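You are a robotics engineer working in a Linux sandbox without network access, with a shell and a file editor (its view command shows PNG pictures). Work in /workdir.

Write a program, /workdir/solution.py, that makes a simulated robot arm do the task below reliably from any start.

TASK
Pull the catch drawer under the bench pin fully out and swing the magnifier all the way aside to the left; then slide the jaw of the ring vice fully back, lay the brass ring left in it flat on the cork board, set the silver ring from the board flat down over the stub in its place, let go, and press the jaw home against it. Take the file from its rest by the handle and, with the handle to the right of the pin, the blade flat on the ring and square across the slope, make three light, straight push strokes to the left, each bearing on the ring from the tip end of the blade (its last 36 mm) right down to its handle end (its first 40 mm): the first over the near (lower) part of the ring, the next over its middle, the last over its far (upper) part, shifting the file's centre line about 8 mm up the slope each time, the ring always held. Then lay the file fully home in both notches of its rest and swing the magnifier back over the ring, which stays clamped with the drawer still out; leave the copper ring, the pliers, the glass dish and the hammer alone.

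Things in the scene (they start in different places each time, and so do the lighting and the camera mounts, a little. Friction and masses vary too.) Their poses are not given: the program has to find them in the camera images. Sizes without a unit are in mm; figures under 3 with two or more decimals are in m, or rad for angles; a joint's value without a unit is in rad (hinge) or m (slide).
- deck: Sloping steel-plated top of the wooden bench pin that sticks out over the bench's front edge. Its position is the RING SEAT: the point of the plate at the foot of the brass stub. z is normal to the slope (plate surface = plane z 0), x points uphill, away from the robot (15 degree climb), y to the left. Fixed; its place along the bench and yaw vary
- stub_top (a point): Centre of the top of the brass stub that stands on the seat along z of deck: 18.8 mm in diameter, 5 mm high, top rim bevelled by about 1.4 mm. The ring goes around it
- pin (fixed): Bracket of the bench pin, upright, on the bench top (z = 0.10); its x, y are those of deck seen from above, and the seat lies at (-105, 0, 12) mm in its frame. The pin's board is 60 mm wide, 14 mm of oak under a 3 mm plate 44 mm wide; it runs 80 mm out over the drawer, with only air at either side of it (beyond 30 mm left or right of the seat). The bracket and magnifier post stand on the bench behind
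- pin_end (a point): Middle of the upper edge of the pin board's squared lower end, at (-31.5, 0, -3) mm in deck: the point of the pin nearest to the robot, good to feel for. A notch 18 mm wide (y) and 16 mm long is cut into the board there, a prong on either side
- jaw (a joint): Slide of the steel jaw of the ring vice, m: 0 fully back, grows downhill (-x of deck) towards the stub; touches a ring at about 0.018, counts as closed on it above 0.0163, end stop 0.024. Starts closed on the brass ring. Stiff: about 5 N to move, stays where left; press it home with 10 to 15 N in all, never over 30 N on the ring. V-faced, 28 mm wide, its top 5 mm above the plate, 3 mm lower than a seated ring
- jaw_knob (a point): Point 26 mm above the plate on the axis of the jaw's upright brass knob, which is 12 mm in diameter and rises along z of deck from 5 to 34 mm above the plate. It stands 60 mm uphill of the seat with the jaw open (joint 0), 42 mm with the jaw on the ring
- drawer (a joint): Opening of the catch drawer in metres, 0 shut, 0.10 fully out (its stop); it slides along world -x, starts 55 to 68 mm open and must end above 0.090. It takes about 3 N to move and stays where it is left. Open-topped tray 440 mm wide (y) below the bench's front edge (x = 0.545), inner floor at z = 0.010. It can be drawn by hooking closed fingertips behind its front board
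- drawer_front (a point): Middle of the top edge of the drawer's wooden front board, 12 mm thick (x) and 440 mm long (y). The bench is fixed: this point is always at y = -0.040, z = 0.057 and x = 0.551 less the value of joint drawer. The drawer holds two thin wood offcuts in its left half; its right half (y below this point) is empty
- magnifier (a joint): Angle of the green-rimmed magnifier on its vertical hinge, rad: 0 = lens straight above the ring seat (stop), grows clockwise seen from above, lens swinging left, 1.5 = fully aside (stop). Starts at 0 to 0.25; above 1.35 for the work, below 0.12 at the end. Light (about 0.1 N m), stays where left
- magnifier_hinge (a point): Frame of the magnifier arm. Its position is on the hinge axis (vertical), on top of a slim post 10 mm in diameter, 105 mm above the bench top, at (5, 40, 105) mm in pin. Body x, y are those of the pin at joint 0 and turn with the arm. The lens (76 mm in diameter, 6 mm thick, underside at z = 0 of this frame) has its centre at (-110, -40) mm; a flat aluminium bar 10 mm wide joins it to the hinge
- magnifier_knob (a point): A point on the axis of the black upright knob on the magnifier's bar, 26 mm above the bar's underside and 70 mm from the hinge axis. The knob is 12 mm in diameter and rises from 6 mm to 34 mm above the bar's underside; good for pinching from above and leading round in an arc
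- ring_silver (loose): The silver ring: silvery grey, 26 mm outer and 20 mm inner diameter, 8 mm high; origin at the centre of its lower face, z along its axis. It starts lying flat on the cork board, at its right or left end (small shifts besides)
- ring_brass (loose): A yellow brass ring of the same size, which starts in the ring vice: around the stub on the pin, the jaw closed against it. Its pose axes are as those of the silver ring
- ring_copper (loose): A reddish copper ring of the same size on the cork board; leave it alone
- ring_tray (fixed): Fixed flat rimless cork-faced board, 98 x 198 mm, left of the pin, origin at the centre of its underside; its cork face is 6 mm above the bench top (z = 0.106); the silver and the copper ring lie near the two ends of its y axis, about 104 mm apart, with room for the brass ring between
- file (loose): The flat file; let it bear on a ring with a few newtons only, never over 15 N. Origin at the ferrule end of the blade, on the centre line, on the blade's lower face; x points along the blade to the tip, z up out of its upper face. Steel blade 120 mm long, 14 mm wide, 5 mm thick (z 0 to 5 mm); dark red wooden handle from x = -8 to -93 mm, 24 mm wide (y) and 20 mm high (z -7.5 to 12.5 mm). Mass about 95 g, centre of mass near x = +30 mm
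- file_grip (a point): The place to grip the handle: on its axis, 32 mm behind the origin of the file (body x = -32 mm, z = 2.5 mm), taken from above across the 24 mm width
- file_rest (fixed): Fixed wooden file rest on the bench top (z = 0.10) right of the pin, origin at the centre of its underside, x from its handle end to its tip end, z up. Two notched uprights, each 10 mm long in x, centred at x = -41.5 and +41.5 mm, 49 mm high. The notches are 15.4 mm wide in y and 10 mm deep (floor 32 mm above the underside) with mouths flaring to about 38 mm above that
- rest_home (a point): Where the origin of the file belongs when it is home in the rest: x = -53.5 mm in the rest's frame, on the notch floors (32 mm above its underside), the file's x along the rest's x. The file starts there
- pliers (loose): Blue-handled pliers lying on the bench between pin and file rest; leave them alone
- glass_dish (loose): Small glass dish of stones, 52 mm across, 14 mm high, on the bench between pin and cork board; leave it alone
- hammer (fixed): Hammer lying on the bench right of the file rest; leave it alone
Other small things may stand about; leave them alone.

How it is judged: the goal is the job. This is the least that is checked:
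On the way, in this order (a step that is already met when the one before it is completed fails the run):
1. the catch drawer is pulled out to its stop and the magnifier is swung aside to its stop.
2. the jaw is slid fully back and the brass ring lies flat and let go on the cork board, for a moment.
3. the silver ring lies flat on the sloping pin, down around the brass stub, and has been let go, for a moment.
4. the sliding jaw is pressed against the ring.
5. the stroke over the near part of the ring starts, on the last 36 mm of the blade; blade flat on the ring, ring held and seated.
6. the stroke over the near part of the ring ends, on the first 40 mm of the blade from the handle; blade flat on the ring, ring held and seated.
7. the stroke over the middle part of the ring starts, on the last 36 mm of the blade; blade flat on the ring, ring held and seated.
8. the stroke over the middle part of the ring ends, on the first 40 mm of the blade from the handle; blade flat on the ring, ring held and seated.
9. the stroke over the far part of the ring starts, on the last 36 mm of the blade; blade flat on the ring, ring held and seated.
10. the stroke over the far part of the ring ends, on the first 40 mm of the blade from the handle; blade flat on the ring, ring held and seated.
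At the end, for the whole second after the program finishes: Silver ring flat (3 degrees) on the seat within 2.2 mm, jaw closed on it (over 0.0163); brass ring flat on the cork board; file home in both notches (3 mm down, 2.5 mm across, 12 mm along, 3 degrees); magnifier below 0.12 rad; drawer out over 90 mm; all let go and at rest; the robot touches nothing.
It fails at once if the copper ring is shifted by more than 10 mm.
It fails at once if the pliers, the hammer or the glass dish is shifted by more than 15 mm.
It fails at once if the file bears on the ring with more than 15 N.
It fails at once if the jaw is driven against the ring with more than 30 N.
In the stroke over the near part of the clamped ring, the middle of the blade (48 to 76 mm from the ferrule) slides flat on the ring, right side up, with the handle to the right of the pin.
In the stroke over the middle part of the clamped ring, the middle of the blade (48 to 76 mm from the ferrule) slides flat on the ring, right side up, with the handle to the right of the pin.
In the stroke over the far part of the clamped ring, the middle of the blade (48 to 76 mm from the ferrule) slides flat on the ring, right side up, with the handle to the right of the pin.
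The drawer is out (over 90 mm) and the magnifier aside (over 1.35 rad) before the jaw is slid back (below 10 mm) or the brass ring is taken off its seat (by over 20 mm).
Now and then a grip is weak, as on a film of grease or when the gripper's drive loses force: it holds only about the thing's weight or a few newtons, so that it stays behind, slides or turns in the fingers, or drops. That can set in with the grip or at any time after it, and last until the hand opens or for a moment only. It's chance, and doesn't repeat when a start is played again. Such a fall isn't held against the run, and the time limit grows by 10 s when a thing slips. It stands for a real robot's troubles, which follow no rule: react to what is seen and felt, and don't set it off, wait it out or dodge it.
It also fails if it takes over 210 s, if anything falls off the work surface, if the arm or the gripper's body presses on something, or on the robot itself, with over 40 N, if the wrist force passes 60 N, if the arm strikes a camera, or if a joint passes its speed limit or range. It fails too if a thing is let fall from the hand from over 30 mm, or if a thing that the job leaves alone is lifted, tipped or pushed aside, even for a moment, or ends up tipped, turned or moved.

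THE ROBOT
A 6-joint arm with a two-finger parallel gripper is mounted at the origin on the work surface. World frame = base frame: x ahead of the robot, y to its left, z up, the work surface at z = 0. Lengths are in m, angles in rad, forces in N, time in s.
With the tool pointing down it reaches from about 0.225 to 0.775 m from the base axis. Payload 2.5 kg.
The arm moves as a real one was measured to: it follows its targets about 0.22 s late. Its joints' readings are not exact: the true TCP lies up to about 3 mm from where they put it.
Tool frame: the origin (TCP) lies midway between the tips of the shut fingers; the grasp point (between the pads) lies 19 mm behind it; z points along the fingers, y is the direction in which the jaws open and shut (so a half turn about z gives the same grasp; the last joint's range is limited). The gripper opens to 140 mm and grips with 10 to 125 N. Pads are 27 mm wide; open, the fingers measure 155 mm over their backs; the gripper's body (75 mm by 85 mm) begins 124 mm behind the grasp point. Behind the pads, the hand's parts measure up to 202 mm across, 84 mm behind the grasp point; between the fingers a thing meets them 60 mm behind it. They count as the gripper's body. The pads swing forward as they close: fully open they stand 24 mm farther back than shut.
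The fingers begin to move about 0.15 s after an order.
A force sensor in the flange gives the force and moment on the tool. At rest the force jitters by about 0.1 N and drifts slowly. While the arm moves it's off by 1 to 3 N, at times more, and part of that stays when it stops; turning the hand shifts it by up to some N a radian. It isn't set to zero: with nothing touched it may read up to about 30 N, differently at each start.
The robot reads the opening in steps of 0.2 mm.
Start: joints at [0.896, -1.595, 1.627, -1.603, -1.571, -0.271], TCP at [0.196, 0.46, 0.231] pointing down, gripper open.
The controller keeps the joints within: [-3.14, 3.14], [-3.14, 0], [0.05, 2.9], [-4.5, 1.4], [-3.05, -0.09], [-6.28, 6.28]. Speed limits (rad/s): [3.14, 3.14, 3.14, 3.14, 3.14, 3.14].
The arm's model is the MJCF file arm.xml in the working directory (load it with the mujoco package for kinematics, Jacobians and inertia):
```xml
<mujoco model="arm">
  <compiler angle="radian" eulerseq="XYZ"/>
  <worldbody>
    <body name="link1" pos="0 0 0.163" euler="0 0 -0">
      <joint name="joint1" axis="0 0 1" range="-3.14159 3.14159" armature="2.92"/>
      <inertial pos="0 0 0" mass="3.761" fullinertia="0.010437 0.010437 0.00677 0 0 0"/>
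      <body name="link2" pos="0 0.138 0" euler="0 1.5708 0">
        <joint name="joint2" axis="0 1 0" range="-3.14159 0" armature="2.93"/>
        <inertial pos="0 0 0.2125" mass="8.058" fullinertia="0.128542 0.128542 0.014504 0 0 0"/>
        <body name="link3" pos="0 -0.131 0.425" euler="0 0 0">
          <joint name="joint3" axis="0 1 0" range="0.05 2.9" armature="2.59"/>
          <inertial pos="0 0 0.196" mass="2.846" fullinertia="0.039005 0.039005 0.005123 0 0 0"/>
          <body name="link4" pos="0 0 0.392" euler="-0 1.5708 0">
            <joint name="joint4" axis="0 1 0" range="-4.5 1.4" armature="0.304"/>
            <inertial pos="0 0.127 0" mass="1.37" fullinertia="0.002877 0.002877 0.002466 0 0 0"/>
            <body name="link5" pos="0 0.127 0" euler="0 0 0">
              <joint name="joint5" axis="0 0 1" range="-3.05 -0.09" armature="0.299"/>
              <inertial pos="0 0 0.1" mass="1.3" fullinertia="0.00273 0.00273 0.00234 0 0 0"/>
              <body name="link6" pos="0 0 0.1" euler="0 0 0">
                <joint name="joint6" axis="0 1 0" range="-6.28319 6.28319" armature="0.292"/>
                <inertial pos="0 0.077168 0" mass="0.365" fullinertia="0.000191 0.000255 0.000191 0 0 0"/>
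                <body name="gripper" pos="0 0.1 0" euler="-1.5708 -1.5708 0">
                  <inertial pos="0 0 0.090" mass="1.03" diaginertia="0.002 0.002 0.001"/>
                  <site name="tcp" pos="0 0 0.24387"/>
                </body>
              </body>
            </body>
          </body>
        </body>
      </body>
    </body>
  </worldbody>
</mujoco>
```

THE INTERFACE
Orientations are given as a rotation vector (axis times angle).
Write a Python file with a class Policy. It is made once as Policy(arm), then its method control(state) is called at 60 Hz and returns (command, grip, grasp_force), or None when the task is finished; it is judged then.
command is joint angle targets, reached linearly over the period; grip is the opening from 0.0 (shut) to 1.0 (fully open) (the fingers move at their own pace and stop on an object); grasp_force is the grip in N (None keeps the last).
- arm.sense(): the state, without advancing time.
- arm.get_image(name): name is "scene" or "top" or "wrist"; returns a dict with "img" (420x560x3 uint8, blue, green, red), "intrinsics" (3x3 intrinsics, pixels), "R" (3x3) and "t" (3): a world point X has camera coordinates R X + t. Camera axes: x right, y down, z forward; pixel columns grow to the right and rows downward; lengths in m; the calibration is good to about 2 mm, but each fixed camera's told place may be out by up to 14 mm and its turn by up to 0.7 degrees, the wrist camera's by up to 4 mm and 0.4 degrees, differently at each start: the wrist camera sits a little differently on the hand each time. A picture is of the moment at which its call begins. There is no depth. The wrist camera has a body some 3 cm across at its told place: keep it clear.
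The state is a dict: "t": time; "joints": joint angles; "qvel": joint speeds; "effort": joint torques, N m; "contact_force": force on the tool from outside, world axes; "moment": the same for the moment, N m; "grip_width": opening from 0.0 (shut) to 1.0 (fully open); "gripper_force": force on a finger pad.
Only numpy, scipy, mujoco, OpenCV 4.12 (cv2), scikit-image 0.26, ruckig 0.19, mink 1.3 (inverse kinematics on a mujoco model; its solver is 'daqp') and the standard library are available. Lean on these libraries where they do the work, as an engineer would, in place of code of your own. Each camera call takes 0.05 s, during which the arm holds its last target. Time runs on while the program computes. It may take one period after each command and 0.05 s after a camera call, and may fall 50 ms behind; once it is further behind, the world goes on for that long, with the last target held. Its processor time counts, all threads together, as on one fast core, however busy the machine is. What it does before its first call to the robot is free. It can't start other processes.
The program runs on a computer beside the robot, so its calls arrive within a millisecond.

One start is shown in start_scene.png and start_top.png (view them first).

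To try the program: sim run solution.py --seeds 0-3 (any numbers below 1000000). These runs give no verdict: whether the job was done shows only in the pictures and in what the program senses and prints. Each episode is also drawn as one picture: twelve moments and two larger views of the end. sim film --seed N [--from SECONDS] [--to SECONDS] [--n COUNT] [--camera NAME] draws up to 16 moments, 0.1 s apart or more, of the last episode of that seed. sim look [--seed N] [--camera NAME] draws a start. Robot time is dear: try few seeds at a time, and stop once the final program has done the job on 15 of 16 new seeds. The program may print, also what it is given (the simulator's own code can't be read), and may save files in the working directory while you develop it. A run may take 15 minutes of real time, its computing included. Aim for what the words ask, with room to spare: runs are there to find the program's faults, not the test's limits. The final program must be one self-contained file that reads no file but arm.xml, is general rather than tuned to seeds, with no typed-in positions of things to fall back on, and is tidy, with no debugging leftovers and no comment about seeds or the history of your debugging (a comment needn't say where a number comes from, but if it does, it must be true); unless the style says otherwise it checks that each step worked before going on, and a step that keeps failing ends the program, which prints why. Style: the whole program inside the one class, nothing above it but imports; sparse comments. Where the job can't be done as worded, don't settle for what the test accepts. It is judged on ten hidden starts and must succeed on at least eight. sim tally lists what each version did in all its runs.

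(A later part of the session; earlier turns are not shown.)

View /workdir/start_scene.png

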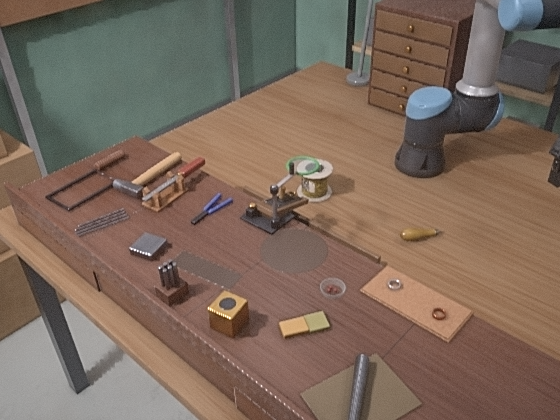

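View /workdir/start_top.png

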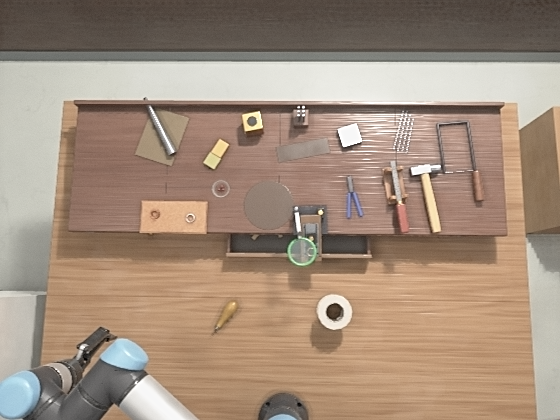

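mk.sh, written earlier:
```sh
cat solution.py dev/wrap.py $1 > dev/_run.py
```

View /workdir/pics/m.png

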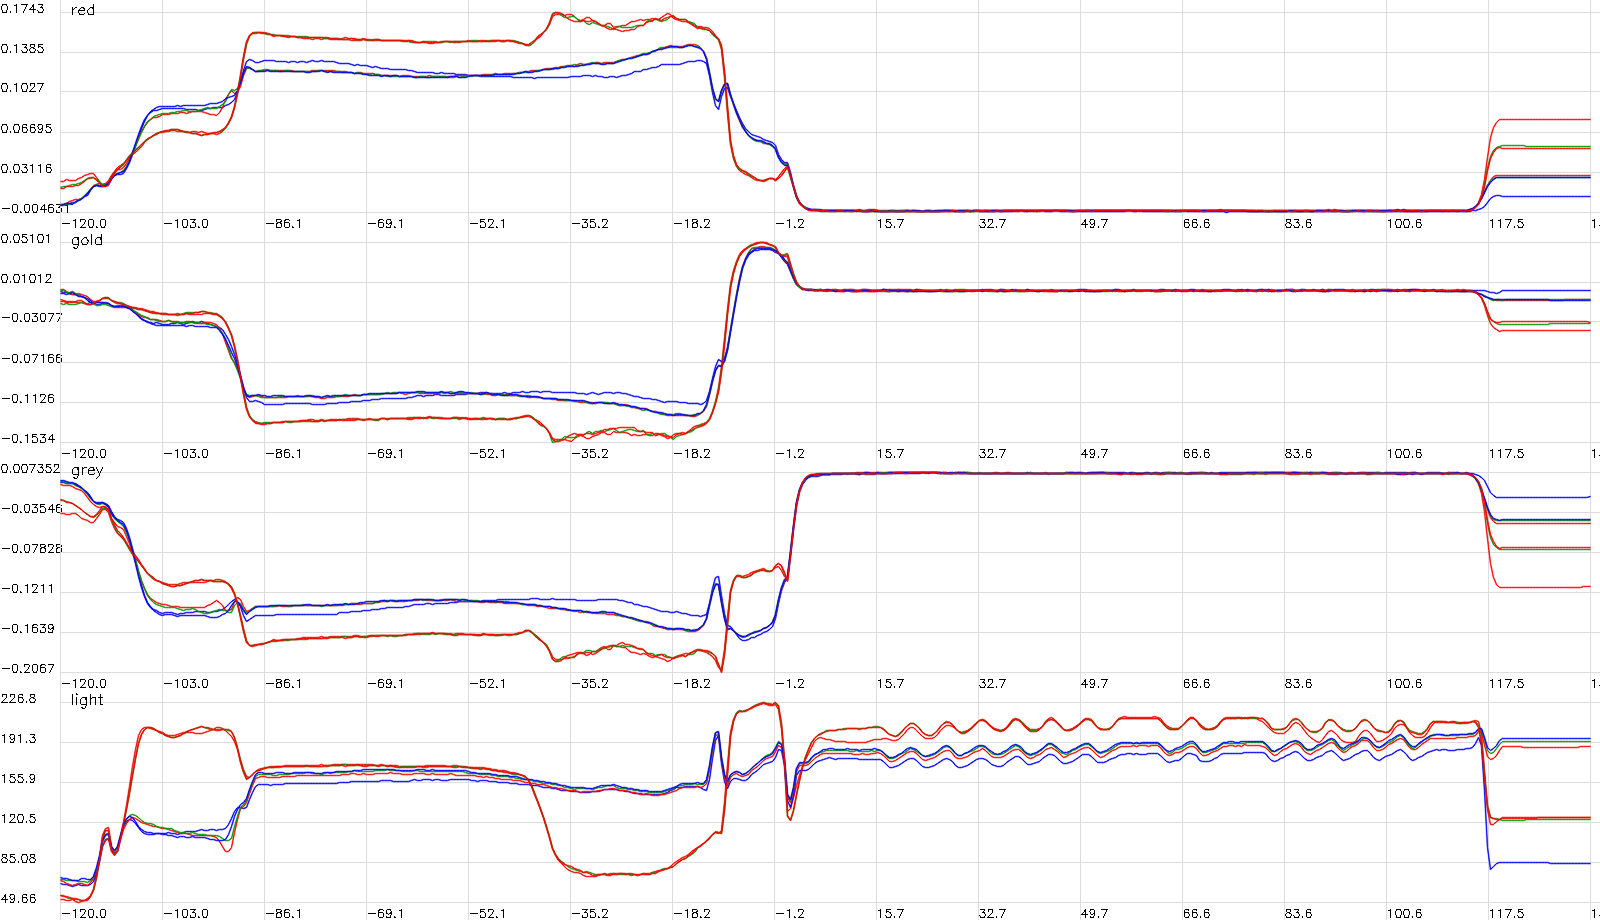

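```bash
cd /workdir; cat > solution.py <<'E'
from collections import deque

import cv2
import mink
import mujoco
import numpy as np
from ruckig import InputParameter, Ruckig, Trajectory
from scipy.ndimage import map_coordinates
from scipy.optimize import least_squares, minimize
from scipy.spatial.transform import Rotation


class Policy:
    """Every step is a generator that yields once per control period. Poses are 4x4 matrices."""

    DT = 1 / 60
    SPAN = 0.14
    PAD = 0.0135
    BENCH_Z = 0.10
    BENCH_EDGE = 0.545
    DRAWER_FRONT = 0.451
    CORK_Z = 0.106
    SEAT_Z = 0.112
    REST_Z = 0.132
    LENS_Z = 0.208
    CLEAR_Z = 0.265
    AISLE_X = 0.41
    SLOPE = np.radians(15)
    LENS_ARM = np.array([-0.110, -0.040, 0.0])
    BAR_YAW = np.arctan2(0.040, 0.110)
    RIM_RADIUS = 0.0353
    RING_RADIUS = 0.0113
    RING_HEIGHT = 0.008
    TIP_GAP = 0.0015
    JAW_SHUT = 0.018
    KNOB_X = 0.060
    STROKE = (0.104, 0.024)
    STROKE_FORCE = 3.0
    DOWN = np.diag([1.0, -1.0, -1.0, 1.0])
    UP = np.array([0.0, 0.0, 1.0])

    class Failure(Exception):
        """Ends the program."""

    class Slip(Exception):
        """The thing in hand is not where it should be."""

    def __init__(self, arm):
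        self.arm = arm
        model = mujoco.MjModel.from_xml_path("arm.xml")
        self.goal = mink.Configuration(model)
        self.read = mink.Configuration(model)
        self.task = mink.FrameTask("tcp", "site", 1.0, 0.3)
        self.forces = deque(maxlen=12)
        self.opening, self.squeeze = self.SPAN, 20.0
        self.least_width = 0.0
        self.mount = np.zeros(6)
        self.file_grasp = self.hand(np.eye(4), -0.032, 0.0, -0.005)
        self.first_marks = None
        self.steps = None

    def control(self, state):
        self.state = state
        self.forces.append(state["contact_force"])
        if self.steps is None:
            self.goal.update(state["joints"])
            self.target = self.tcp()
            self.steps = self.job()
        try:
            if self.least_width and self.width() < self.least_width:
                self.least_width = 0.0
                self.steps.throw(self.Slip("the fingers have lost it"))
            else:
                next(self.steps)
        except StopIteration:
            return None
        except (self.Failure, self.Slip) as why:
            self.say(f"giving up: {why}")
            return None
        return self.goal.q, self.opening / self.SPAN, self.squeeze

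    def job(self):
        yield from self.survey()
        yield from self.pull_drawer()
        yield from self.swing_magnifier(1.5)
        yield from self.measure_deck()
        yield from self.slide_jaw(0.0, -0.0015, 0.0015)
        yield from self.remove_brass()
        yield from self.seat_silver()
        yield from self.slide_jaw(self.JAW_SHUT, 0.0168, 0.0208)
        yield from self.file_ring()
        yield from self.swing_magnifier(0.0)
        self.say("done")

    def say(self, text):
        print(f"[{self.state['t']:6.1f} s] {text}")

    # ---- geometry

    @staticmethod
    def frame(x=0.0, y=0.0, z=0.0, yaw=0.0, pitch=0.0):
        pose = np.eye(4)
        pose[:3, :3] = Rotation.from_euler("ZY", [yaw, pitch]).as_matrix()
        pose[:3, 3] = x, y, z
        return pose

    def hand(self, base, x=0.0, y=0.0, z=0.0, yaw=0.0):
        """Tool pose at a point of `base`, pointing down its z axis."""
        return base @ self.frame(x, y, z, yaw) @ self.DOWN

    @staticmethod
    def shifted(pose, offset):
        pose = pose.copy()
        pose[:3, 3] += offset
        return pose

    def at_height(self, pose, z):
        return self.shifted(pose, (z - pose[2, 3]) * self.UP)

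    @staticmethod
    def place_in(base, pose):
        return (pose - base)[:3, 3] @ base[:3, :3]

    @staticmethod
    def apply(pose, points):
        return np.asarray(points) @ pose[:3, :3].T + pose[:3, 3]

    @staticmethod
    def grid(xs, ys, z=0.0):
        return np.stack(np.broadcast_arrays(np.asarray(xs)[:, None], np.asarray(ys), z), -1)

    # ---- motion

    def tcp(self):
        self.read.update(self.state["joints"])
        return self.read.get_transform_frame_to_world("tcp", "site").as_matrix()

    def width(self):
        return self.state["grip_width"] * self.SPAN

    def force(self, count=3):
        return np.mean(list(self.forces)[-count:], axis=0)

    def aim(self, pose):
        self.target = pose
        self.task.set_target(mink.SE3.from_matrix(pose))
        for _ in range(2):
            self.goal.integrate_inplace(mink.solve_ik(self.goal, [self.task], 1.0, "daqp", 1e-9, limits=[]), 1.0)

    def progress(self, length, speed, accel):
        """Jerk-limited fractions 0..1 of a path, one per period."""
        length = max(length, 1e-6)
        plan, path = InputParameter(1), Trajectory(1)
        plan.current_position, plan.target_position = [0.0], [length]
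        plan.max_velocity, plan.max_acceleration, plan.max_jerk = [speed], [accel], [12 * accel]
        Ruckig(1).calculate(plan, path)
        for tick in range(1, int(path.duration / self.DT) + 2):
            yield path.at_time(min(tick * self.DT, path.duration))[0][0] / length

    def move(self, pose, speed=0.35):
        start = self.target
        offset = (pose - start)[:3, 3]
        turn = Rotation.from_matrix(pose[:3, :3] @ start[:3, :3].T).as_rotvec()
        for u in self.progress(max(np.linalg.norm(offset), 0.2 * np.linalg.norm(turn)), speed, 1.2):
            step = self.shifted(start, u * offset)
            step[:3, :3] = Rotation.from_rotvec(u * turn).as_matrix() @ start[:3, :3]
            self.aim(step)
            yield

    def nudge(self, offset, speed=0.35):
        yield from self.move(self.shifted(self.target, offset), speed)

    def rise(self, z):
        yield from self.move(self.at_height(self.target, max(z, self.target[2, 3])))

    def travel(self, pose):
        """Go to `pose` at a height that clears the magnifier."""
        yield from self.rise(self.CLEAR_Z)
        yield from self.move(self.at_height(pose, max(self.CLEAR_Z, pose[2, 3])))
        yield from self.move(pose)

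    def wait(self, seconds):
        for _ in range(round(seconds / self.DT)):
            yield

    def settle(self):
        for _ in range(60):
            if np.abs(self.state["joints"] - self.goal.q).max() < 4e-4:
                return
            yield

    def fingers(self, opening, squeeze=None):
        self.least_width = 0.0
        self.opening, self.squeeze = opening, squeeze or self.squeeze
        yield from self.wait(0.25)
        for _ in range(20):
            before = self.width()
            yield from self.wait(0.1)
            if abs(self.width() - before) < 0.0003:
                return

    def tare(self):
        yield from self.settle()
        yield from self.wait(0.15)
        self.zero = self.force(10)

    def feel(self, direction, distance, speed, limit):
        """Advance until resisted with `limit` newtons and stop there; tells whether it was."""
        start, distance = self.target, max(distance, 0.0)
        for gone in np.arange(0.0, distance + 0.3 * speed, speed * self.DT):
            if (self.zero - self.force()) @ direction > limit:
                self.aim(self.shifted(start, (self.tcp() - start)[:3, 3] @ direction * direction))
                return True
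            self.aim(self.shifted(start, min(gone, distance) * direction))
            yield
        return False

    def lower(self, pose, speed, limit, beyond=0.0):
        """Feel along the tool's axis down to the level of `pose`, or a little beyond it."""
        distance = self.place_in(self.target, pose)[2] + beyond
        return (yield from self.feel(self.target[:3, 2], distance, speed, limit))

    # ---- vision

    def look(self, name="wrist"):
        view = self.arm.get_image(name)
        blue, green, red = cv2.split(view["img"].astype(np.float32))
        total = blue + green + red + 30
        view.update(wrist=name == "wrist", light=total / 765, green=(green - np.maximum(blue, red)) / total,
                    yellow=(green - blue) / total, red=(red - green) / total, grey=(blue - red) / total,
                    gold=(2 * green - red - blue) / total)
        return view

    def look_from(self, pose):
        yield from self.move(pose)
        yield from self.settle()
        return self.look()

    def camera_over(self, base, x=0.0, height=0.04, yaw=0.0):
        """Tool pose that has the wrist camera, not the fingers, above a point on x of `base`."""
        return self.hand(base, x, 0.0, height, yaw) @ self.frame(-0.071, 0.0065)

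    def camera(self, view, mount=None):
        mount = (self.mount if mount is None else mount) * view["wrist"]
        turn = Rotation.from_rotvec(mount[:3]).as_matrix()
        return turn @ view["R"], turn @ view["t"] + mount[3:]

    def project(self, view, points):
        turn, shift = self.camera(view)
        pixels = (points @ turn.T + shift) @ view["intrinsics"].T
        return pixels[..., :2] / pixels[..., 2:]

    def sample(self, view, channel, base, points):
        pixels = self.project(view, self.apply(base, points))
        return map_coordinates(view[channel], [pixels[..., 1], pixels[..., 0]], order=1, mode="nearest")

    def match(self, view, channel, base, reach, step, size, kernels):
        """Slide kernels over the view, rectified to the xy plane of `base`: their scores and the axes."""
        count = int(size / step) + 1
        xs, ys = (np.arange(-int(r / step) - count, int(r / step) + count + 1) * step for r in reach)
        picture = self.sample(view, channel, base, self.grid(xs, ys))
        span = np.arange(-count, count + 1) * step
        scores = []
        for kernel in kernels(self.grid(span, span)):
            plus, minus = np.clip(kernel, 0, None), np.clip(-kernel, 0, None)
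            balanced = np.float32(plus / plus.sum() - minus / minus.sum())
            scores.append(cv2.matchTemplate(picture, balanced, cv2.TM_CCORR))
        return np.array(scores), xs[count:], ys[count:]

    def find_circle(self, view, channel, base, reach, radius, band, step, sectors=1):
        """A circular band (a disc for radius 0) that outshines its surroundings in each of its sectors."""
        def kernels(points):
            off = (np.linalg.norm(points, axis=-1) - radius) / (band / 2)
            sector = np.floor(np.arctan2(points[..., 1], points[..., 0]) / (2 * np.pi) * sectors) % sectors
            return [(1 - off ** 2) * np.exp(-off ** 2 / 2) * (sector == k) for k in range(sectors)]

        scores, xs, ys = self.match(view, channel, base, reach, step, radius + 1.6 * band, kernels)
        score = scores.min(0)
        i, j = np.unravel_index(score.argmax(), score.shape)
        return base @ self.frame(xs[i], ys[j]), score[i, j]

    def find_box(self, view, channel, base, reach, half, margin, step, yaws=(0.0,)):
        """A rectangle that outshines a margin round it."""
        def kernels(points):
            for yaw in yaws:
                off = (np.abs(self.apply(self.frame(yaw=-yaw), points)[..., :2]) - half).max(-1)
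                yield 2 * np.clip(0.5 - off / step, 0, 1) - np.clip(0.5 - (off - margin) / step, 0, 1)

        scores, xs, ys = self.match(view, channel, base, reach, step, np.hypot(*half) + 1.5 * margin, kernels)
        k, i, j = np.unravel_index(scores.argmax(), scores.shape)
        return base @ self.frame(xs[i], ys[j], 0.0, yaws[k]), scores[k, i, j]

    def contrast(self, view, channel, base, along, half, blur=0.002):
        """How much a strip along x of `base` outshines what lies just beside it."""
        across = half + blur * np.array([-1, -0.35, 0.35, 1])
        values = self.sample(view, channel, base, self.grid(along, np.r_[across, -across]))
        return (values @ np.array([1, 1, -1, -1] * 2)).mean() / 4

    @staticmethod
    def best(score, values):
        """Where `score` peaks: a scan of `values`, then a finer one."""
        coarse = max(values, key=score)
        return max(coarse + (values[1] - values[0]) * np.linspace(-1, 1, 15), key=score)

    def refine(self, score, pose, steps):
        """Climb `score` over x, y and yaw of `pose`, in units of `steps`."""
        def moved(u):
            x, y, yaw = u * np.array(steps)
            return pose @ self.frame(x, y, 0.0, yaw)

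        options = dict(initial_simplex=np.vstack([np.zeros(3), np.eye(3)]), xatol=0.03, fatol=1.0, maxfev=150)
        return moved(minimize(lambda u: -score(moved(u)), np.zeros(3), method="Nelder-Mead", options=options).x)

    def find_lens(self, view, near, reach):
        lens, score = self.find_circle(view, "green", near, reach, self.RIM_RADIUS, 0.008, 0.002)
        if score < 0.02:
            raise self.Failure("the magnifier's rim is not to be seen")
        return lens

    def rim_pixels(self, view, lens):
        angles = np.linspace(0, 2 * np.pi, 72, endpoint=False)
        spokes = np.c_[np.cos(angles), np.sin(angles), 0 * angles]
        rays = spokes[:, None] * (self.RIM_RADIUS + np.linspace(-0.007, 0.007, 29))[:, None]
        pixels = self.project(view, self.apply(lens, rays))
        weight = np.clip(self.sample(view, "green", lens, rays) - 0.02, 0, None)
        inside = ((pixels > 1) & (pixels < np.array(view["img"].shape[1::-1]) - 2)).all((1, 2))
        seen = inside & (weight.max(1) > 0.03)
        return (pixels * weight[..., None]).sum(1)[seen] / weight.sum(1)[seen, None]

    def rim_misfit(self, view, pixels, centre, mount=None):
        """Distances in mm of rim pixels from a rim round `centre`."""
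        turn, shift = self.camera(view, mount)
        eye = -turn.T @ shift
        rays = np.c_[pixels, np.ones(len(pixels))] @ np.linalg.inv(view["intrinsics"]).T @ turn
        points = eye + rays * (self.LENS_Z - eye[2]) / rays[:, 2:]
        return 1000 * (np.linalg.norm(points[:, :2] - centre, axis=1) - self.RIM_RADIUS)

    def find_ring(self, view, channel, base, reach):
        """A ring lying on the xy plane of `base`: its pose, and how clearly it shows (1 is just enough)."""
        band, enough = {"gold": (0.005, 0.007), "grey": (0.005, 0.02), "light": (0.003, 0.06)}[channel]
        top = base @ self.frame(z=self.RING_HEIGHT)
        top, score = self.find_circle(view, channel, top, reach, self.RING_RADIUS, band, 0.001, 6)
        top, _ = self.find_circle(view, channel, top, (0.002, 0.002), self.RING_RADIUS, band, 0.0002)
        return top @ self.frame(z=-self.RING_HEIGHT), score / enough

    def jaw_in(self, view):
        top = self.deck @ self.frame(self.KNOB_X - 0.012, 0.0, 0.034)
        knob, score = self.find_circle(view, "gold", top, (0.016, 0.004), 0.0, 0.010, 0.0002)
        if score < 0.012:
            raise self.Failure("the jaw's knob is not to be seen")
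        return self.KNOB_X - self.place_in(self.deck, knob)[0]

    # ---- finding the scene

    def survey(self):
        top = self.look("top")
        lens = self.find_lens(top, self.frame(self.BENCH_EDGE, 0.0, self.LENS_Z), (0.15, 0.35))
        board, _ = self.find_box(top, "yellow", self.frame(self.BENCH_EDGE + 0.08, lens[1, 3] + 0.32, self.CORK_Z),
                                 (0.06, 0.2), (0.049, 0.099), 0.015, 0.003)
        handle, _ = self.find_box(top, "red", self.frame(self.BENCH_EDGE + 0.05, lens[1, 3] - 0.28, 0.143),
                                  (0.1, 0.2), (0.0425, 0.012), 0.01, 0.003, (-0.3, 0.0, 0.3))
        self.file_home = self.at_height(handle @ self.frame(0.0505), self.REST_Z)
        yield from self.rise(self.CLEAR_Z)
        board_view = yield from self.look_from(self.camera_over(board, height=0.16))
        views, lens = yield from self.calibrate(lens)
        self.board, score = self.find_box(board_view, "yellow", board, (0.04, 0.04), (0.049, 0.099), 0.008, 0.002,
                                          np.arange(-0.3, 0.31, 0.03))
        self.silver, clear = self.find_ring(board_view, "grey", self.board, (0.04, 0.09))
        if score < 0.01 or clear < 1:
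            raise self.Failure("the cork board with the silver ring is not to be seen")
        self.find_pin(views[1:4], lens)

    def calibrate(self, lens):
        """Fit the wrist camera's place on the hand to views of the lens rim from several sides."""
        views, rims = [], []
        for x, y, z, turn in ((0.03, 0.08, 0.07, 0.5), (0.0, 0.0, 0.05, 0.5), (-0.03, 0.0, 0.05, 0.0),
                              (0.0, 0.03, 0.05, -0.5), (0.04, -0.06, 0.10, -0.5), (-0.02, -0.09, 0.07, 0.0)):
            view = yield from self.look_from(self.hand(lens, x, y, z, turn * np.pi))
            lens = self.find_lens(view, lens, (0.05, 0.05))
            views.append(view)
            rims.append(self.rim_pixels(view, lens))

        def misfit(x):
            rim = [self.rim_misfit(view, pixels, x[6:], x[:6]) for view, pixels in zip(views, rims)]
            return np.r_[np.concatenate(rim), x[:3] / 0.004, x[3:6] / 0.003]

        fit = least_squares(misfit, np.r_[self.mount, lens[:2, 3]], x_scale=0.001, loss="soft_l1")
        if np.median(np.abs(fit.fun)) > 1.0:
            raise self.Failure("the views of the lens do not agree")
        self.mount = fit.x[:6]
        return views, self.frame(*fit.x[6:], self.LENS_Z)

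    def find_pin(self, views, lens):
        """The bar leads from the lens to the hinge; the plate gives the pin's yaw about it."""
        def bar(angle):
            base = lens @ self.frame(z=0.003, yaw=angle)
            return sum(self.contrast(view, "light", base, np.r_[0.062:0.104:0.002], 0.005, 0.003) for view in views)

        def deck(yaw):
            seat = self.apply(self.frame(*self.hinge, yaw), self.LENS_ARM)
            return self.frame(*seat[:2], self.SEAT_Z, yaw, -self.SLOPE)

        def plate(yaw):
            return sum(self.contrast(view, "grey", deck(yaw), np.r_[-0.01:0.08:0.003], 0.022, 0.005) for view in views)

        angle = self.best(bar, np.arange(-0.6, 1.0, 0.02))
        self.hinge = self.apply(lens @ self.frame(yaw=angle), [np.linalg.norm(self.LENS_ARM), 0.0, 0.0])
        self.pin_yaw = self.best(plate, angle - self.BAR_YAW + np.arange(-0.1, 0.36, 0.02))
        self.deck = deck(self.pin_yaw)
        self.swing = self.pin_yaw + self.BAR_YAW - angle
        self.say(f"seat at {self.deck[:2, 3].round(3)}, yaw {self.pin_yaw:.2f}, magnifier at {self.swing:.2f}")

    def measure_deck(self):
        self.opening = 0.05
        yield from self.travel(self.camera_over(self.deck, 0.01))
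        yield from self.settle()
        view = self.look()
        ring, clear = self.find_ring(view, "gold", self.deck, (0.008, 0.008))
        if clear < 1:
            raise self.Failure("the brass ring is not to be seen in the vice")
        along = np.r_[-0.012:0.0:0.001, 0.022:0.078:0.002]
        plate = self.refine(lambda pose: self.contrast(view, "grey", pose, along, 0.022), ring, (0.0, 0.001, 0.01))
        self.pin_yaw = np.arctan2(plate[1, 0], plate[0, 0])
        self.deck = self.frame(*ring[:3, 3], self.pin_yaw, -self.SLOPE)
        self.jaw = self.jaw_in(view)

    # ---- drawer, magnifier and jaw

    def pull_drawer(self):
        out = np.array([-1.0, 0.0, 0.0])
        back = self.DRAWER_FRONT + 0.006
        narrowest_gap = (back + 0.045, self.BENCH_EDGE)
        hook = self.hand(np.eye(4), np.mean(narrowest_gap), -0.19, 0.044)
        stop = back + self.PAD
        self.opening = 0.0
        for _ in range(2):
            yield from self.travel(self.at_height(hook, self.BENCH_Z + 0.015))
            yield from self.tare()
            if (yield from self.lower(hook, 0.05, 8.0)):
                raise self.Failure("something is in the way behind the drawer's front")
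            yield from self.feel(out, hook[0, 3] - stop - 0.006, 0.04, 12.0)
            stopped = yield from self.feel(out, 0.016, 0.008, 9.0)
            short = self.target[0, 3] - stop
            yield from self.nudge(-0.008 * out)
            if stopped and abs(short) < 0.006:
                self.say("drawer out")
                return
        raise self.Failure("the drawer does not come out to its stop")

    def at_knob(self, swing):
        return self.hand(self.frame(*self.hinge, self.pin_yaw + self.BAR_YAW - swing), -0.070, 0.0, 0.012)

    def swing_magnifier(self, goal):
        sign = np.sign(goal - self.swing)
        for _ in range(3):
            self.opening = 0.04
            yield from self.travel(self.at_knob(self.swing))
            yield from self.settle()
            yield from self.fingers(0.0, 12.0)
            arc = goal - sign * 0.07 - self.swing
            for u in self.progress(0.070 * abs(arc), 0.07, 0.3):
                self.aim(self.at_knob(self.swing + u * arc))
                yield
            yield from self.tare()
            yield from self.feel(-sign * self.target[:3, 1], 0.008, 0.008, 4.0)
            yield from self.fingers(0.03)
            yield from self.rise(self.CLEAR_Z)
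            view = yield from self.look_from(self.target @ self.frame(-0.07))
            lens = self.find_lens(view, self.frame(*self.hinge), (0.13, 0.13))
            pixels = self.rim_pixels(view, lens)
            centre = least_squares(lambda c: self.rim_misfit(view, pixels, c), lens[:2, 3], loss="soft_l1").x
            self.swing = self.pin_yaw + self.BAR_YAW - np.arctan2(*(self.hinge[:2] - centre)[::-1])
            self.say(f"magnifier at {self.swing:.2f}")
            if abs(self.swing - goal) < 0.06:
                return
        raise self.Failure("the magnifier does not swing to its stop")

    def slide_jaw(self, goal, least, most):
        way = self.deck[:3, 0] * (-1 if goal else 1)
        for _ in range(4):
            self.opening = 0.03
            yield from self.move(self.hand(self.deck, self.KNOB_X - self.jaw, 0.0, 0.045))
            yield from self.move(self.hand(self.deck, self.KNOB_X - self.jaw, 0.0, 0.016))
            yield from self.tare()
            yield from self.fingers(0.0, 40.0)
            pressed = ((yield from self.feel(way, abs(goal - self.jaw) - 0.003, 0.012, 11.0))
                       or (yield from self.feel(way, 0.009, 0.003, 11.0)))
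            yield from self.wait(0.2)
            yield from self.fingers(0.036)
            yield from self.nudge(0.03 * self.deck[:3, 2])
            self.jaw = self.jaw_in((yield from self.look_from(self.camera_over(self.deck, 0.03, 0.046))))
            self.say(f"jaw at {self.jaw * 1000:.1f} mm" + ("" if pressed else ", but no stop was felt"))
            if pressed and least < self.jaw < most:
                return
        raise self.Failure("the jaw does not go where it should")

    # ---- rings

    def ring_yaw(self, ring):
        """On the bench the hand turns its narrow side to the lens."""
        return -np.pi / 2 if ring[0, 3] > self.BENCH_EDGE else 0.0

    def wall_offset(self, ring):
        """Shift in x that keeps the pads off drawer and bench for a ring that lies low."""
        x, y, z = ring[:3, 3]
        if z > self.BENCH_Z / 2:
            return 0.0
        room = self.PAD + 0.006
        low, high = -np.inf, self.BENCH_EDGE - room
        if abs(y + 0.04) < 0.25 and x < self.DRAWER_FRONT:
            high = self.DRAWER_FRONT - 0.006 - room
        elif abs(y + 0.04) < 0.25:
            low = self.DRAWER_FRONT + 0.006 + room
            if abs(y - self.deck[1, 3]) < 0.095:
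                raise self.Failure("the ring has fallen into the drawer under the pin, out of reach")
        return np.clip(x, low, high) - x

    def pick_ring(self, ring):
        """Feel for the surface astride the ring and lift the ring; returns its pose by touch."""
        up, offset = ring[:3, 2], self.wall_offset(ring)
        pose = self.hand(ring, offset, yaw=self.ring_yaw(ring))
        self.ring_offset = offset
        self.opening = 0.036
        low = ring[2, 3] < self.BENCH_Z / 2
        yield from self.move(self.shifted(pose, (0.14 if low else 0.04) * up))
        if low:
            yield from self.tare()
            if (yield from self.lower(pose, 0.04, 8.0, -0.015)):
                raise self.Failure("something is in the way above the fallen ring")
        else:
            yield from self.move(self.shifted(pose, 0.010 * up))
        yield from self.tare()
        touched = yield from self.lower(pose, 0.005, 2.5, 0.012)
        floor = self.place_in(ring, self.target)[2]
        if not touched or floor > 0.007:
            raise self.Slip("the fingers did not come down beside it")
        yield from self.nudge(self.TIP_GAP * up)
        yield from self.settle()
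        yield from self.fingers(0.0, 30.0)
        if self.width() < 0.019:
            raise self.Slip("the fingers closed without it")
        self.least_width = 0.019
        yield from self.nudge(0.016 * up, 0.06)
        return ring @ self.frame(z=floor)

    def carry_ring(self, base):
        """Bring the ring to just above `base`, low and round the front of the magnifier."""
        pose = self.hand(base, yaw=self.ring_yaw(base)) @ self.frame(self.ring_offset)
        above = self.shifted(pose, 0.02 * base[:3, 2])
        if np.linalg.norm((above - self.target)[:3, 3]) > 0.07:
            yield from self.rise(self.SEAT_Z + 0.012)
            for via in (self.target.copy(), above.copy()):
                via[:3, 3] = self.AISLE_X, via[1, 3], self.SEAT_Z + 0.02
                yield from self.move(via)
        yield from self.move(above)
        yield from self.move(self.shifted(pose, 0.010 * base[:3, 2]))
        yield from self.tare()
        return pose

    def lay_on_cork(self, spot):
        pose = yield from self.carry_ring(spot)
        yield from self.lower(pose, 0.006, 2.5, 0.004)
        yield from self.let_go()

    def let_go(self):
        yield from self.fingers(0.036)
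        yield from self.nudge(-0.035 * self.target[:3, 2])

    def sight_ring(self, channel, near, reach=0.012):
        """Measure a ring from straight above; None if it is not there."""
        height = max(0.04, 0.15 - near[2, 3])
        view = yield from self.look_from(self.camera_over(near, 0.0, height, self.ring_yaw(near)))
        ring, clear = self.find_ring(view, channel, near, (reach, reach))
        return ring if clear > 1 else None

    def search_ring(self, channel):
        """Look for a lost ring on the pin, the board and the bench round it, the table and in the drawer."""
        x, y = self.target[:2, 3]
        yield from self.fingers(0.036)
        self.opening = 0.06
        pin = self.deck @ self.frame(0.003)
        if np.hypot(x - pin[0, 3], y - pin[1, 3]) < 0.1:
            yield from self.nudge(-0.035 * self.target[:3, 2])
            ring = yield from self.sight_ring("gold" if channel == "gold" else "light", pin, 0.025)
            if ring is not None:
                return ring
        places = [(channel, self.board, (0.05, 0.1)),
                  (channel, self.frame(self.BENCH_EDGE + 0.07, self.board[1, 3], self.BENCH_Z), (0.07, 0.16)),
                  (channel, self.frame(self.AISLE_X - 0.03, y), (0.155, 0.3)),
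                  ("gold" if channel == "gold" else "light", self.frame(0.5, -0.04, 0.01), (0.035, 0.21))]
        for ahead in (0.0, -0.15):
            yield from self.travel(self.hand(np.eye(4), self.AISLE_X + ahead, y, self.CLEAR_Z))
            yield from self.settle()
            view = self.look()
            found = [(*self.find_ring(view, *place), place[0]) for place in places]
            ring, clear, shows_in = max(found, key=lambda hit: hit[1])
            if clear > 0.7:
                yield from self.travel(self.camera_over(ring, 0.0, 0.16, self.ring_yaw(ring)))
                ring = yield from self.sight_ring(shows_in, ring)
                if ring is not None:
                    return ring
        raise self.Failure("the ring was lost and is not to be seen lying flat anywhere")

    def remove_brass(self):
        ring = self.deck
        for attempt in range(4):
            try:
                touched = yield from self.pick_ring(ring)
                if attempt == 0:
                    self.deck = touched
                yield from self.lay_on_cork(self.board)
                ring = yield from self.sight_ring("gold", self.board, 0.025)
                if ring is None:
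                    raise self.Slip("it is not where it was laid")
            except self.Slip as why:
                self.say(f"brass ring: {why}")
                ring = yield from self.search_ring("gold")
            on_board = (np.abs(self.place_in(self.board, ring)) < (0.032, 0.082, 0.01)).all()
            if on_board and np.linalg.norm((ring - self.silver)[:2, 3]) > 0.032:
                self.say("brass ring on the cork")
                return
        raise self.Failure("the brass ring cannot be brought to the cork board")

    def seat_silver(self):
        ring = yield from self.sight_ring("grey", self.silver)
        for _ in range(4):
            if ring is None:
                ring = yield from self.search_ring("grey")
            try:
                if not (yield from self.silver_seated(ring)):
                    yield from self.pick_ring(ring)
                    if not (yield from self.set_over_stub()):
                        self.say("silver ring: it does not go over the stub; back to the cork for a new grip")
                        yield from self.lay_on_cork(self.silver)
                        ring = yield from self.sight_ring("grey", self.silver, 0.02)
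                        continue
                    ring = yield from self.sight_ring("light", self.deck)
                    if not (yield from self.silver_seated(ring)):
                        continue
                self.say("silver ring on the seat")
                return
            except self.Slip as why:
                self.say(f"silver ring: {why}")
                ring = None
        raise self.Failure("the silver ring cannot be seated")

    def set_over_stub(self):
        pose = yield from self.carry_ring(self.deck)
        for x, y in ((0, 0), (-1.3, 0), (1.3, 0), (0, -1.3), (0, 1.3), (-2.6, 0), (2.6, 0)):
            trial = pose @ self.frame(x / 1000, y / 1000)
            yield from self.move(trial @ self.frame(z=self.place_in(trial, self.target)[2]))
            yield from self.lower(trial, 0.005, 3.5, 0.002)
            if self.place_in(self.deck, self.target)[2] < self.TIP_GAP + 0.002:
                yield from self.let_go()
                return True
            yield from self.nudge(0.002 * self.deck[:3, 2])
            yield from self.wait(0.2)
        yield from self.nudge(0.012 * self.deck[:3, 2])
        return False

    def silver_seated(self, ring):
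        """Seen round the stub, and its top felt no higher than it is when it lies on the plate."""
        if ring is None or np.linalg.norm((ring - self.deck)[:3, 3]) > 0.002:
            return False
        self.opening = 0.016
        yield from self.move(self.hand(self.deck, z=0.035))
        yield from self.move(self.hand(self.deck, z=0.014))
        yield from self.tare()
        yield from self.lower(self.hand(self.deck, z=0.006), 0.005, 2.5)
        top = self.place_in(self.deck, self.target)[2]
        yield from self.move(self.hand(self.deck, z=0.045))
        self.say(f"ring's top felt {top * 1000:.1f} mm above the plate")
        return abs(top - self.RING_HEIGHT) < 0.0012

    # ---- file

    def file_ring(self):
        lanes = [-0.008, 0.0, 0.008]
        lying = self.file_home = yield from self.sight_file(self.file_home)
        self.on_pin = False
        for _ in range(6):
            try:
                yield from self.take_file(lying)
                if lanes and not self.on_pin:
                    yield from self.carry_file(to_pin=True)
                while lanes:
                    yield from self.stroke(lanes[0])
                    lanes.pop(0)
                    yield from self.lift_blade()
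                yield from self.carry_file(to_pin=False)
                lying = yield from self.set_file_down()
            except self.Slip as why:
                self.say(f"file: {why}")
                lying = yield from self.recover_file()
            off = np.linalg.inv(self.file_home) @ lying
            if not lanes and (np.abs(off[:3, 3]) < (0.006, 0.0015, 0.002)).all() and abs(off[1, 0]) < 0.025:
                self.say("file home")
                return
        raise self.Failure("the file keeps slipping")

    def on_ring(self, lane, along, lift=0.0):
        """Pose of the file with the point `along` its blade over the ring."""
        return self.deck @ self.frame(lane, -along, self.RING_HEIGHT + lift, np.pi / 2)

    def lying_on(self, level, x, y, yaw):
        """Pose of the file where it rests on the front of its handle and on its tip."""
        return self.frame(x, y, level + 0.007, yaw, np.arctan2(0.0075, 0.128))

    def blade_fit(self, view, pose):
        top = pose @ self.frame(z=0.005)
        ends = top @ self.frame(0.060, yaw=np.pi / 2)
        return (self.contrast(view, "grey", top, np.r_[0.004:0.118:0.002], 0.007)
                + 0.2 * self.contrast(view, "grey", ends, np.linspace(-0.004, 0.004, 5), 0.060)
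                + 0.5 * self.contrast(view, "red", pose @ self.frame(z=0.009), np.r_[-0.07:-0.012:0.002], 0.012))

    def sight_file(self, pose):
        """Measure the file from two heights above its handle."""
        self.opening = 0.05
        yield from self.travel(self.at_height(pose @ self.file_grasp, max(pose[2, 3] + 0.06, 0.15)))
        for reach in (0.04, 0.01):
            yield from self.settle()
            view = self.look()
            handle, score = self.find_box(view, "red", pose @ self.frame(-0.0505, 0.0, 0.011), (reach, reach),
                                          (0.0425, 0.012), 0.006, 0.002, np.linspace(-12, 12, 21) * reach)
            if score < 0.02:
                raise self.Failure("the file's handle is not to be seen")
            pose = handle @ self.frame(0.0505, 0.0, -0.011)
            for steps in ((0.002, 0.002, 0.03), (0.001, 0.0005, 0.005)):
                pose = self.refine(lambda trial: self.blade_fit(view, trial), pose, steps)
            yield from self.move(self.at_height(pose @ self.file_grasp, max(pose[2, 3] + 0.03, 0.15)))
        return pose

    def handle_marks(self, view):
        """Where along the held file the rear and the front end of its handle appear."""
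        along = np.arange(-0.125, 0.03, 0.00025)
        fixed = dict(view, R=self.grasp_view["R"], t=self.grasp_view["t"])
        profile = self.sample(fixed, "gold", self.grasp_pose, self.grid(along, np.linspace(-0.004, 0.004, 7), 0.011))
        slope = cv2.GaussianBlur(np.gradient(profile.mean(1)), (1, 25), 4).ravel()
        middle = np.searchsorted(along, -0.05)
        return along[[slope[:middle].argmin(), middle + slope[middle:].argmax()]]

    def check_file(self):
        """Tilting in the fingers changes the handle's apparent length, sliding moves its front."""
        rear, front = self.handle_marks(self.look()) - self.marks
        if abs(front) > 0.002 or abs(front - rear) > 0.0018:
            if front - rear < -0.005 or abs(front) > 0.02:
                self.support = None
            self.hold = self.frame(-front) @ self.hold
            raise self.Slip(f"it has moved in the fingers (handle ends by {rear * 1000:.1f} and {front * 1000:.1f} mm)")

    def take_file(self, pose):
        self.support, self.hold = pose, self.file_grasp
        grasp = pose @ self.hold
        if not self.on_pin:
            yield from self.move(grasp @ self.frame(z=self.place_in(grasp, self.target)[2]))
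            yield from self.tare()
            if ((yield from self.lower(grasp, 0.04, 6.0, -0.008))
                    or (yield from self.lower(grasp, 0.012, 4.0))):
                if self.place_in(grasp, self.target)[2] < -0.005:
                    raise self.Failure("something is in the way beside the file's handle")
                yield from self.nudge(0.001 * self.UP)
        else:
            yield from self.move(grasp)
        yield from self.settle()
        yield from self.fingers(0.0, 110.0)
        if not 0.017 < self.width() < 0.026:
            raise self.Slip("the fingers did not close across its handle")
        self.least_width = 0.014
        self.grasp_view, self.grasp_pose = self.look(), self.tcp() @ np.linalg.inv(self.hold)
        self.marks = self.handle_marks(self.grasp_view)
        if self.first_marks is None:
            self.first_marks = self.marks
        self.hold = self.frame(self.first_marks[1] - self.marks[1]) @ self.hold

    def carry_file(self, to_pin):
        """Between pin and rest the file is turned in front of the bench, away from the pliers."""
        over_pin = self.on_ring(-0.008, self.STROKE[0], 0.028)
        over_rest = self.shifted(self.file_home, 0.028 * self.UP)
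        in_front = over_rest @ self.frame(self.BENCH_EDGE - 0.11 - over_rest[0, 3])
        if self.on_pin:
            yield from self.nudge(0.02 * self.deck[:3, 2])
            yield from self.move(over_pin @ self.hold)
        else:
            yield from self.nudge(0.012 * self.UP, 0.06)
            yield from self.wait(0.2)
            self.check_file()
            yield from self.rise((over_rest @ self.hold)[2, 3])
        if to_pin or np.linalg.norm((over_rest @ self.hold - self.target)[:3, 3]) > 0.04:
            self.support, self.on_pin = None, False
            yield from self.move(in_front @ self.hold)
            self.check_file()
        yield from self.move((over_pin if to_pin else over_rest) @ self.hold)
        self.support, self.on_pin = (self.on_ring(-0.008, 0.030), True) if to_pin else (self.file_home, False)
        yield from self.settle()
        self.check_file()

    def stroke(self, lane):
        up, left = self.deck[:3, 2], self.deck[:3, 1]
        start, length = self.on_ring(lane, self.STROKE[0]) @ self.hold, self.STROKE[0] - self.STROKE[1]
        self.support = self.on_ring(lane, 0.030)
        yield from self.move(self.shifted(start, 0.006 * up))
        yield from self.tare()
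        self.check_file()
        touched = yield from self.lower(start, 0.005, 2.5, 0.004)
        sink = (self.target - start)[:3, 3] @ up
        if not touched or sink > 0.003:
            raise self.Slip("its blade does not meet the ring at the right height")
        yield from self.wait(0.3)
        trim, loads = 0.0, []
        for u in [*self.progress(length, 0.03, 0.1)] + [1.0] * 24:
            loads.append((self.force() - self.zero) @ up)
            trim = np.clip(trim + (loads[-1] - self.STROKE_FORCE) * 0.0005 * self.DT, -0.002, 0.004)
            self.aim(self.shifted(start, length * u * left + (sink * (1 - u / 2) + trim) * up))
            yield
        loads = np.convolve(loads, np.ones(20) / 20, "valid")
        self.say(f"stroke at {lane * 1000:+.0f} mm: {loads.min():.1f} to {loads.max():.1f} N")
        self.check_file()
        if loads.min() < 0.7:
            raise self.Slip("it did not bear on the ring all the way")

    def lift_blade(self):
        yield from self.nudge(0.008 * self.deck[:3, 2])
        yield from self.wait(0.3)
        self.check_file()

    def set_file_down(self):
        """Lower the file onto what is under it and open; returns where it lies."""
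        pose = self.support @ self.hold
        if self.on_pin:
            yield from self.tare()
            yield from self.lower(pose, 0.008, 5.0)
            yield from self.move(pose, 0.04)
            yield from self.settle()
            yield from self.fingers(0.029)
            return self.support
        yield from self.move(pose @ self.frame(z=self.place_in(pose, self.target)[2]))
        yield from self.tare()
        if not (yield from self.lower(pose, 0.025, 6.0, -0.004)):
            yield from self.lower(pose, 0.005, 4.0, 0.003)
        yield from self.fingers(0.05)
        yield from self.nudge(0.035 * self.UP)
        return (yield from self.search_file())

    def recover_file(self):
        """Get the file to lie somewhere, so that it can be gripped anew."""
        try:
            if self.least_width:
                # A light grip lets the file pivot level as it comes down.
                self.squeeze = 10.0
                if self.support is not None:
                    return (yield from self.set_file_down())
                yield from self.lay_file_on_table()
        except self.Slip as why:
            self.say(f"file: {why}")
        yield from self.fingers(0.05)
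        return (yield from self.search_file())

    def lay_file_on_table(self):
        """Set the tip of the dangling file on the table and lower the handle round it."""
        self.on_pin, reach = False, 0.156
        tip = self.frame(self.AISLE_X - 0.025, self.file_home[1, 3] - 0.02)
        yield from self.rise(0.23)
        yield from self.move(self.hand(tip, z=0.23), 0.2)
        yield from self.move(self.hand(tip, z=reach), 0.2)
        for u in self.progress(reach * 1.48, 0.1, 0.4):
            self.aim(self.hand(tip, -reach * np.sin(1.48 * u), 0.0, reach * np.cos(1.48 * u)))
            yield
        yield from self.tare()
        yield from self.lower(self.hand(tip), 0.008, 5.0, 0.003)

    def search_file(self):
        """Find the file near the hand: in its rest, on the bench or on the table."""
        x, y = self.target[:2, 3]
        self.on_pin = False
        home = self.file_home
        if np.hypot(x - home[0, 3], y - home[1, 3]) < 0.1:
            view = yield from self.look_from(self.at_height(self.target, home[2, 3] + 0.035))
            handle, score = self.find_box(view, "red", home @ self.frame(-0.0505, 0.0, 0.011), (0.03, 0.004),
                                          (0.0425, 0.012), 0.006, 0.001)
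            pose = self.refine(lambda trial: self.blade_fit(view, trial), handle @ self.frame(0.0505, 0.0, -0.011),
                               (0.001, 0.0005, 0.005))
            if score > 0.02 and self.blade_fit(view, pose) > 0.04:
                return pose
        self.opening = self.SPAN
        yield from self.travel(self.hand(np.eye(4), x - 0.06, y, self.CLEAR_Z))
        yield from self.settle()
        view, found = self.look(), []
        for level, middle, reach in ((0.0, self.BENCH_EDGE - 0.2, 0.2), (self.BENCH_Z, self.BENCH_EDGE + 0.06, 0.09)):
            handle, score = self.find_box(view, "red", self.frame(middle, y, level + 0.02), (reach, 0.15),
                                          (0.0425, 0.012), 0.006, 0.003, np.arange(0, np.pi, 0.1))
            for turn in (0.0, np.pi):
                origin = handle @ self.frame(yaw=turn) @ self.frame(0.0505)
                pose = self.lying_on(level, *origin[:2, 3], np.arctan2(origin[1, 0], origin[0, 0]))
                pose = self.refine(lambda trial: self.blade_fit(view, trial), pose, (0.002, 0.002, 0.04))
                found.append((score + self.blade_fit(view, pose), pose))
        score, pose = max(found, key=lambda hit: hit[0])
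        if score < 0.08:
            raise self.Failure("the file was lost and is not to be seen lying flat on the bench or the table")
        return (yield from self.sight_file(pose))
E
cat >> dev/wrap.py <<'E'
class Verbose(Dev):
    def find_ring(s,v,ch,*a):
        r=super().find_ring(v,ch,*a); s.notes.append('%s:%.1f'%(ch,r[1])); return r
    def find_box(s,v,ch,*a):
        r=super().find_box(v,ch,*a); s.notes.append('box-%s:%.3f'%(ch,r[1])); return r
    def handle_marks(s,v):
        r=super().handle_marks(v); s.notes.append('m(%.1f,%.1f)'%tuple(r*1e3)); return r
    def feel(s,d,dist,sp,lim):
        r=yield from super().feel(d,dist,sp,lim)
        if r: s.notes.append('hit%s'%((s.place_in(s.deck,s.target)*1e3).round(1) if np.linalg.norm((s.deck-s.target)[:3,3])<0.15 else (s.target[:3,3]*1e3).round(1)))
        return r
    notes=[]
    def say(s,t):
        super().say(t+'   | '+' '.join(s.notes)); s.notes.clear()
Policy=Verbose
E
sh dev/mk.sh; sim run dev/_run.py --seeds 6-9
```

```text
seed 6: ran (152.22 s, 0.07 s of it while the program computed)
  peaks (forces smoothed over 0.04 s; joint_speed as a share of its limit): {'wrist_N': 19.29, 'joint_speed': 0.79}
  printed:
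    [  13.0 s] seat at [ 0.495 -0.052], yaw -0.02, magnifier at 0.23   | box-yellow:0.022 box-red:0.038 box-yellow:0.026 grey:3.2
    [  20.1 s] drawer out   | hit[ 469.1 -190.    44. ]
    [  29.2 s] magnifier at 1.50   | hit[579.7  50.8 220. ]
    [  39.0 s] jaw at 0.8 mm   | gold:3.9 hit[59.8  0.  16. ]
    [  51.6 s] brass ring on the cork   | hit[-0.  -0.  -0.2] hit[604.  328.  107.9] gold:2.8
    [  57.8 s] silver ring: the fingers have lost it   | grey:3.9 hit[608.5 377.9 106.4]
    [  67.8 s] silver ring: the fingers have lost it   | grey:3.5 grey:3.6 grey:0.5 light:0.1 grey:3.9 hit[608.2 378.  106.4]
    [  89.3 s] ring's top felt 8.7 mm above the plate   | grey:3.5 grey:3.6 grey:0.4 light:0.1 grey:3.9 hit[608.  378.  106.4] hit[-0.  -0.   1.6] light:3.4 hit[0.  0.  8.7]
    [  89.3 s] silver ring on the seat   | 
    [  97.3 s] jaw at 19.6 mm   | hit[39.6 -0.  16. ]
    [ 115.2 s] stroke at -8 mm: 2.5 to 3.8 N   | box-red:0.075 box-red:0.082 m(-89.5,-8.5) m(-89.7,-8.2) m(-90.5,-8.5) m(-89.5,-8.2) m(-89.5,-8.2) hit[  -8.  -136.     2.1]
    [ 122.5 s] stroke at +0 mm: 2.6 to 3.6 N   | m(-89.2,-8.2) m(-88.7,-8.2) m(-89.5,-8.2) hit[  -0.  -136.     2.2]
    [ 123.1 s] file: it has moved in the fingers (handle ends by -2.8 and 0.3 mm)   | m(-89.2,-8.2) m(-92.2,-8.2)
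    [ 132.8 s] stroke at +8 mm: 2.5 to 3.8 N   | m(-88.5,-8.2) m(-89.2,-8.2) hit[   8.  -136.2    2.9]
    [ 141.4 s] file home   | m(-89.0,-8.2) m(-89.0,-8.2) m(-89.7,-8.2) m(-89.5,-8.2) hit[ 620.5 -304.9  128. ] box-red:0.078
    [ 150.9 s] magnifier at -0.00   | hit[70.6 16.3 93.3]
    [ 150.9 s] done   | 
    tag 6158
seed 7: ran (56.42 s, 0.07 s of it while the program computed)
  peaks (forces smoothed over 0.04 s; joint_speed as a share of its limit): {'wrist_N': 19.5, 'joint_speed': 0.75}
  printed:
    [  13.0 s] seat at [0.496 0.007], yaw -0.05, magnifier at 0.21   | box-yellow:0.013 box-red:0.042 box-yellow:0.014 grey:2.8
    [  20.2 s] drawer out   | hit[ 469.1 -190.    44. ]
    [  29.5 s] magnifier at 1.51   | hit[583.6 106.8 220. ]
    [  39.0 s] jaw at 1.6 mm   | gold:3.3 hit[58.9  0.  16. ]
    [  44.4 s] jaw at 1.6 mm   | hit[58.8 -0.  16. ]
    [  49.7 s] jaw at 1.6 mm   | hit[58.8  0.  16. ]
    [  55.1 s] jaw at 1.6 mm   | hit[58.8  0.  16. ]
    [  55.1 s] giving up: the jaw does not go where it should   | 
    tag 3354
seed 8: ran (172.3 s, 0.13 s of it while the program computed)
  peaks (forces smoothed over 0.04 s; joint_speed as a share of its limit): {'wrist_N': 26.09, 'joint_speed': 0.84}
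  printed:
    [  13.0 s] seat at [0.494 0.004], yaw 0.06, magnifier at 0.23   | box-yellow:0.016 box-red:0.046 box-yellow:0.016 grey:3.3
    [  20.2 s] drawer out   | hit[ 469.1 -190.    44. ]
    [  29.5 s] magnifier at 1.51   | hit[570.1 113.3 220. ]
    [  39.4 s] jaw at 0.6 mm   | gold:2.6 hit[59.9 -0.  16. ]
    [  51.8 s] brass ring on the cork   | hit[ 0.  -0.  -0.3] hit[603. 324. 108.] gold:2.8
    [  58.1 s] silver ring: the fingers have lost it   | grey:3.9 hit[596.9 374.8 106.3]
    [  79.3 s] ring's top felt 8.7 mm above the plate   | grey:3.7 grey:3.8 grey:0.5 light:0.1 grey:4.0 hit[596.8 375.  106.3] hit[-0.  -0.   1.6] light:4.1 hit[ 0.  -0.   8.7]
    [  79.3 s] silver ring on the seat   | 
    [  87.4 s] jaw at 19.4 mm   | hit[39.9  0.  16. ]
    [  99.9 s] file: it has moved in the fingers (handle ends by -3.8 and 0.0 mm)   | box-red:0.050 box-red:0.058 m(-90.0,-9.0) m(-90.2,-9.0) m(-90.2,-9.2) m(-90.7,-9.0) m(-93.7,-9.0)
    [ 105.6 s] file: it has moved in the fingers (handle ends by 7.3 and 7.8 mm)   | m(-92.0,-8.7) m(-84.7,-1.0)
    [ 117.7 s] stroke at -8 mm: 2.7 to 4.0 N   | m(-93.0,-9.7) m(-94.0,-9.7) hit[  -8.  -135.2    2.6]
    [ 124.9 s] stroke at +0 mm: 2.5 to 4.1 N   | m(-93.0,-9.7) m(-93.0,-9.7) m(-93.7,-9.5) hit[  -0.  -135.2    2.7]
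    [ 132.2 s] stroke at +8 mm: 3.0 to 3.9 N   | m(-93.0,-9.7) m(-93.0,-9.7) m(-93.5,-9.5) hit[   8.  -135.2    2.7]
    [ 135.2 s] file: it has moved in the fingers (handle ends by 2.0 and 0.0 mm)   | m(-93.0,-9.7) m(-93.2,-9.7) m(-91.0,-9.7)
    [ 161.3 s] file home   | hit[ 229.6 -317.     2.7] box-red:0.061 box-red:0.002 box-red:0.049 box-red:0.048 m(-90.5,-9.2) m(-90.5,-9.0) m(-90.2,-9.0) m(-90.5,-9.0) hit[ 616.1 -292.8  128.1] box-red:0.055
    [ 170.9 s] magnifier at -0.00   | hit[70.2 16.2 93.3]
    [ 170.9 s] done   | 
    tag 282
seed 9: stopped at 79.91 s: the force at the wrist passed 60 N (79.91 s, 0.07 s of it while the program computed)
  peaks (forces smoothed over 0.04 s; joint_speed as a share of its limit): {'wrist_N': 69.66, 'joint_speed': 1.09}
  printed:
    [  13.1 s] seat at [ 0.497 -0.066], yaw 0.06, magnifier at 0.04   | box-yellow:0.015 box-red:0.057 box-yellow:0.016 grey:2.9
    [  20.0 s] drawer out   | hit[ -51.6 -122.3  -56.6]
    [  29.3 s] magnifier at 1.51   | hit[573.1  43.7 220. ]
    [  39.0 s] jaw at 0.8 mm   | gold:3.0 hit[59.2 -0.  16. ]
    [  51.6 s] brass ring on the cork   | hit[-0.   0.  -0.4] hit[599.  335.  107.9] gold:2.5
    [  69.3 s] ring's top felt 8.7 mm above the plate   | grey:2.8 hit[585.2 383.2 106.3] hit[-0.   0.   1.6] light:3.1 hit[-0.   0.   8.7]
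    [  69.3 s] silver ring on the seat   | 
    [  77.4 s] jaw at 19.8 mm   | hit[39.6  0.  16. ]
seed 6 drawn, picture: /workdir/pics/film_12_6.png
seed 7 drawn, picture: /workdir/pics/film_12_7.png
seed 8 drawn, picture: /workdir/pics/film_12_8.png
seed 9 drawn, picture: /workdir/pics/film_12_9.png
4 run
```

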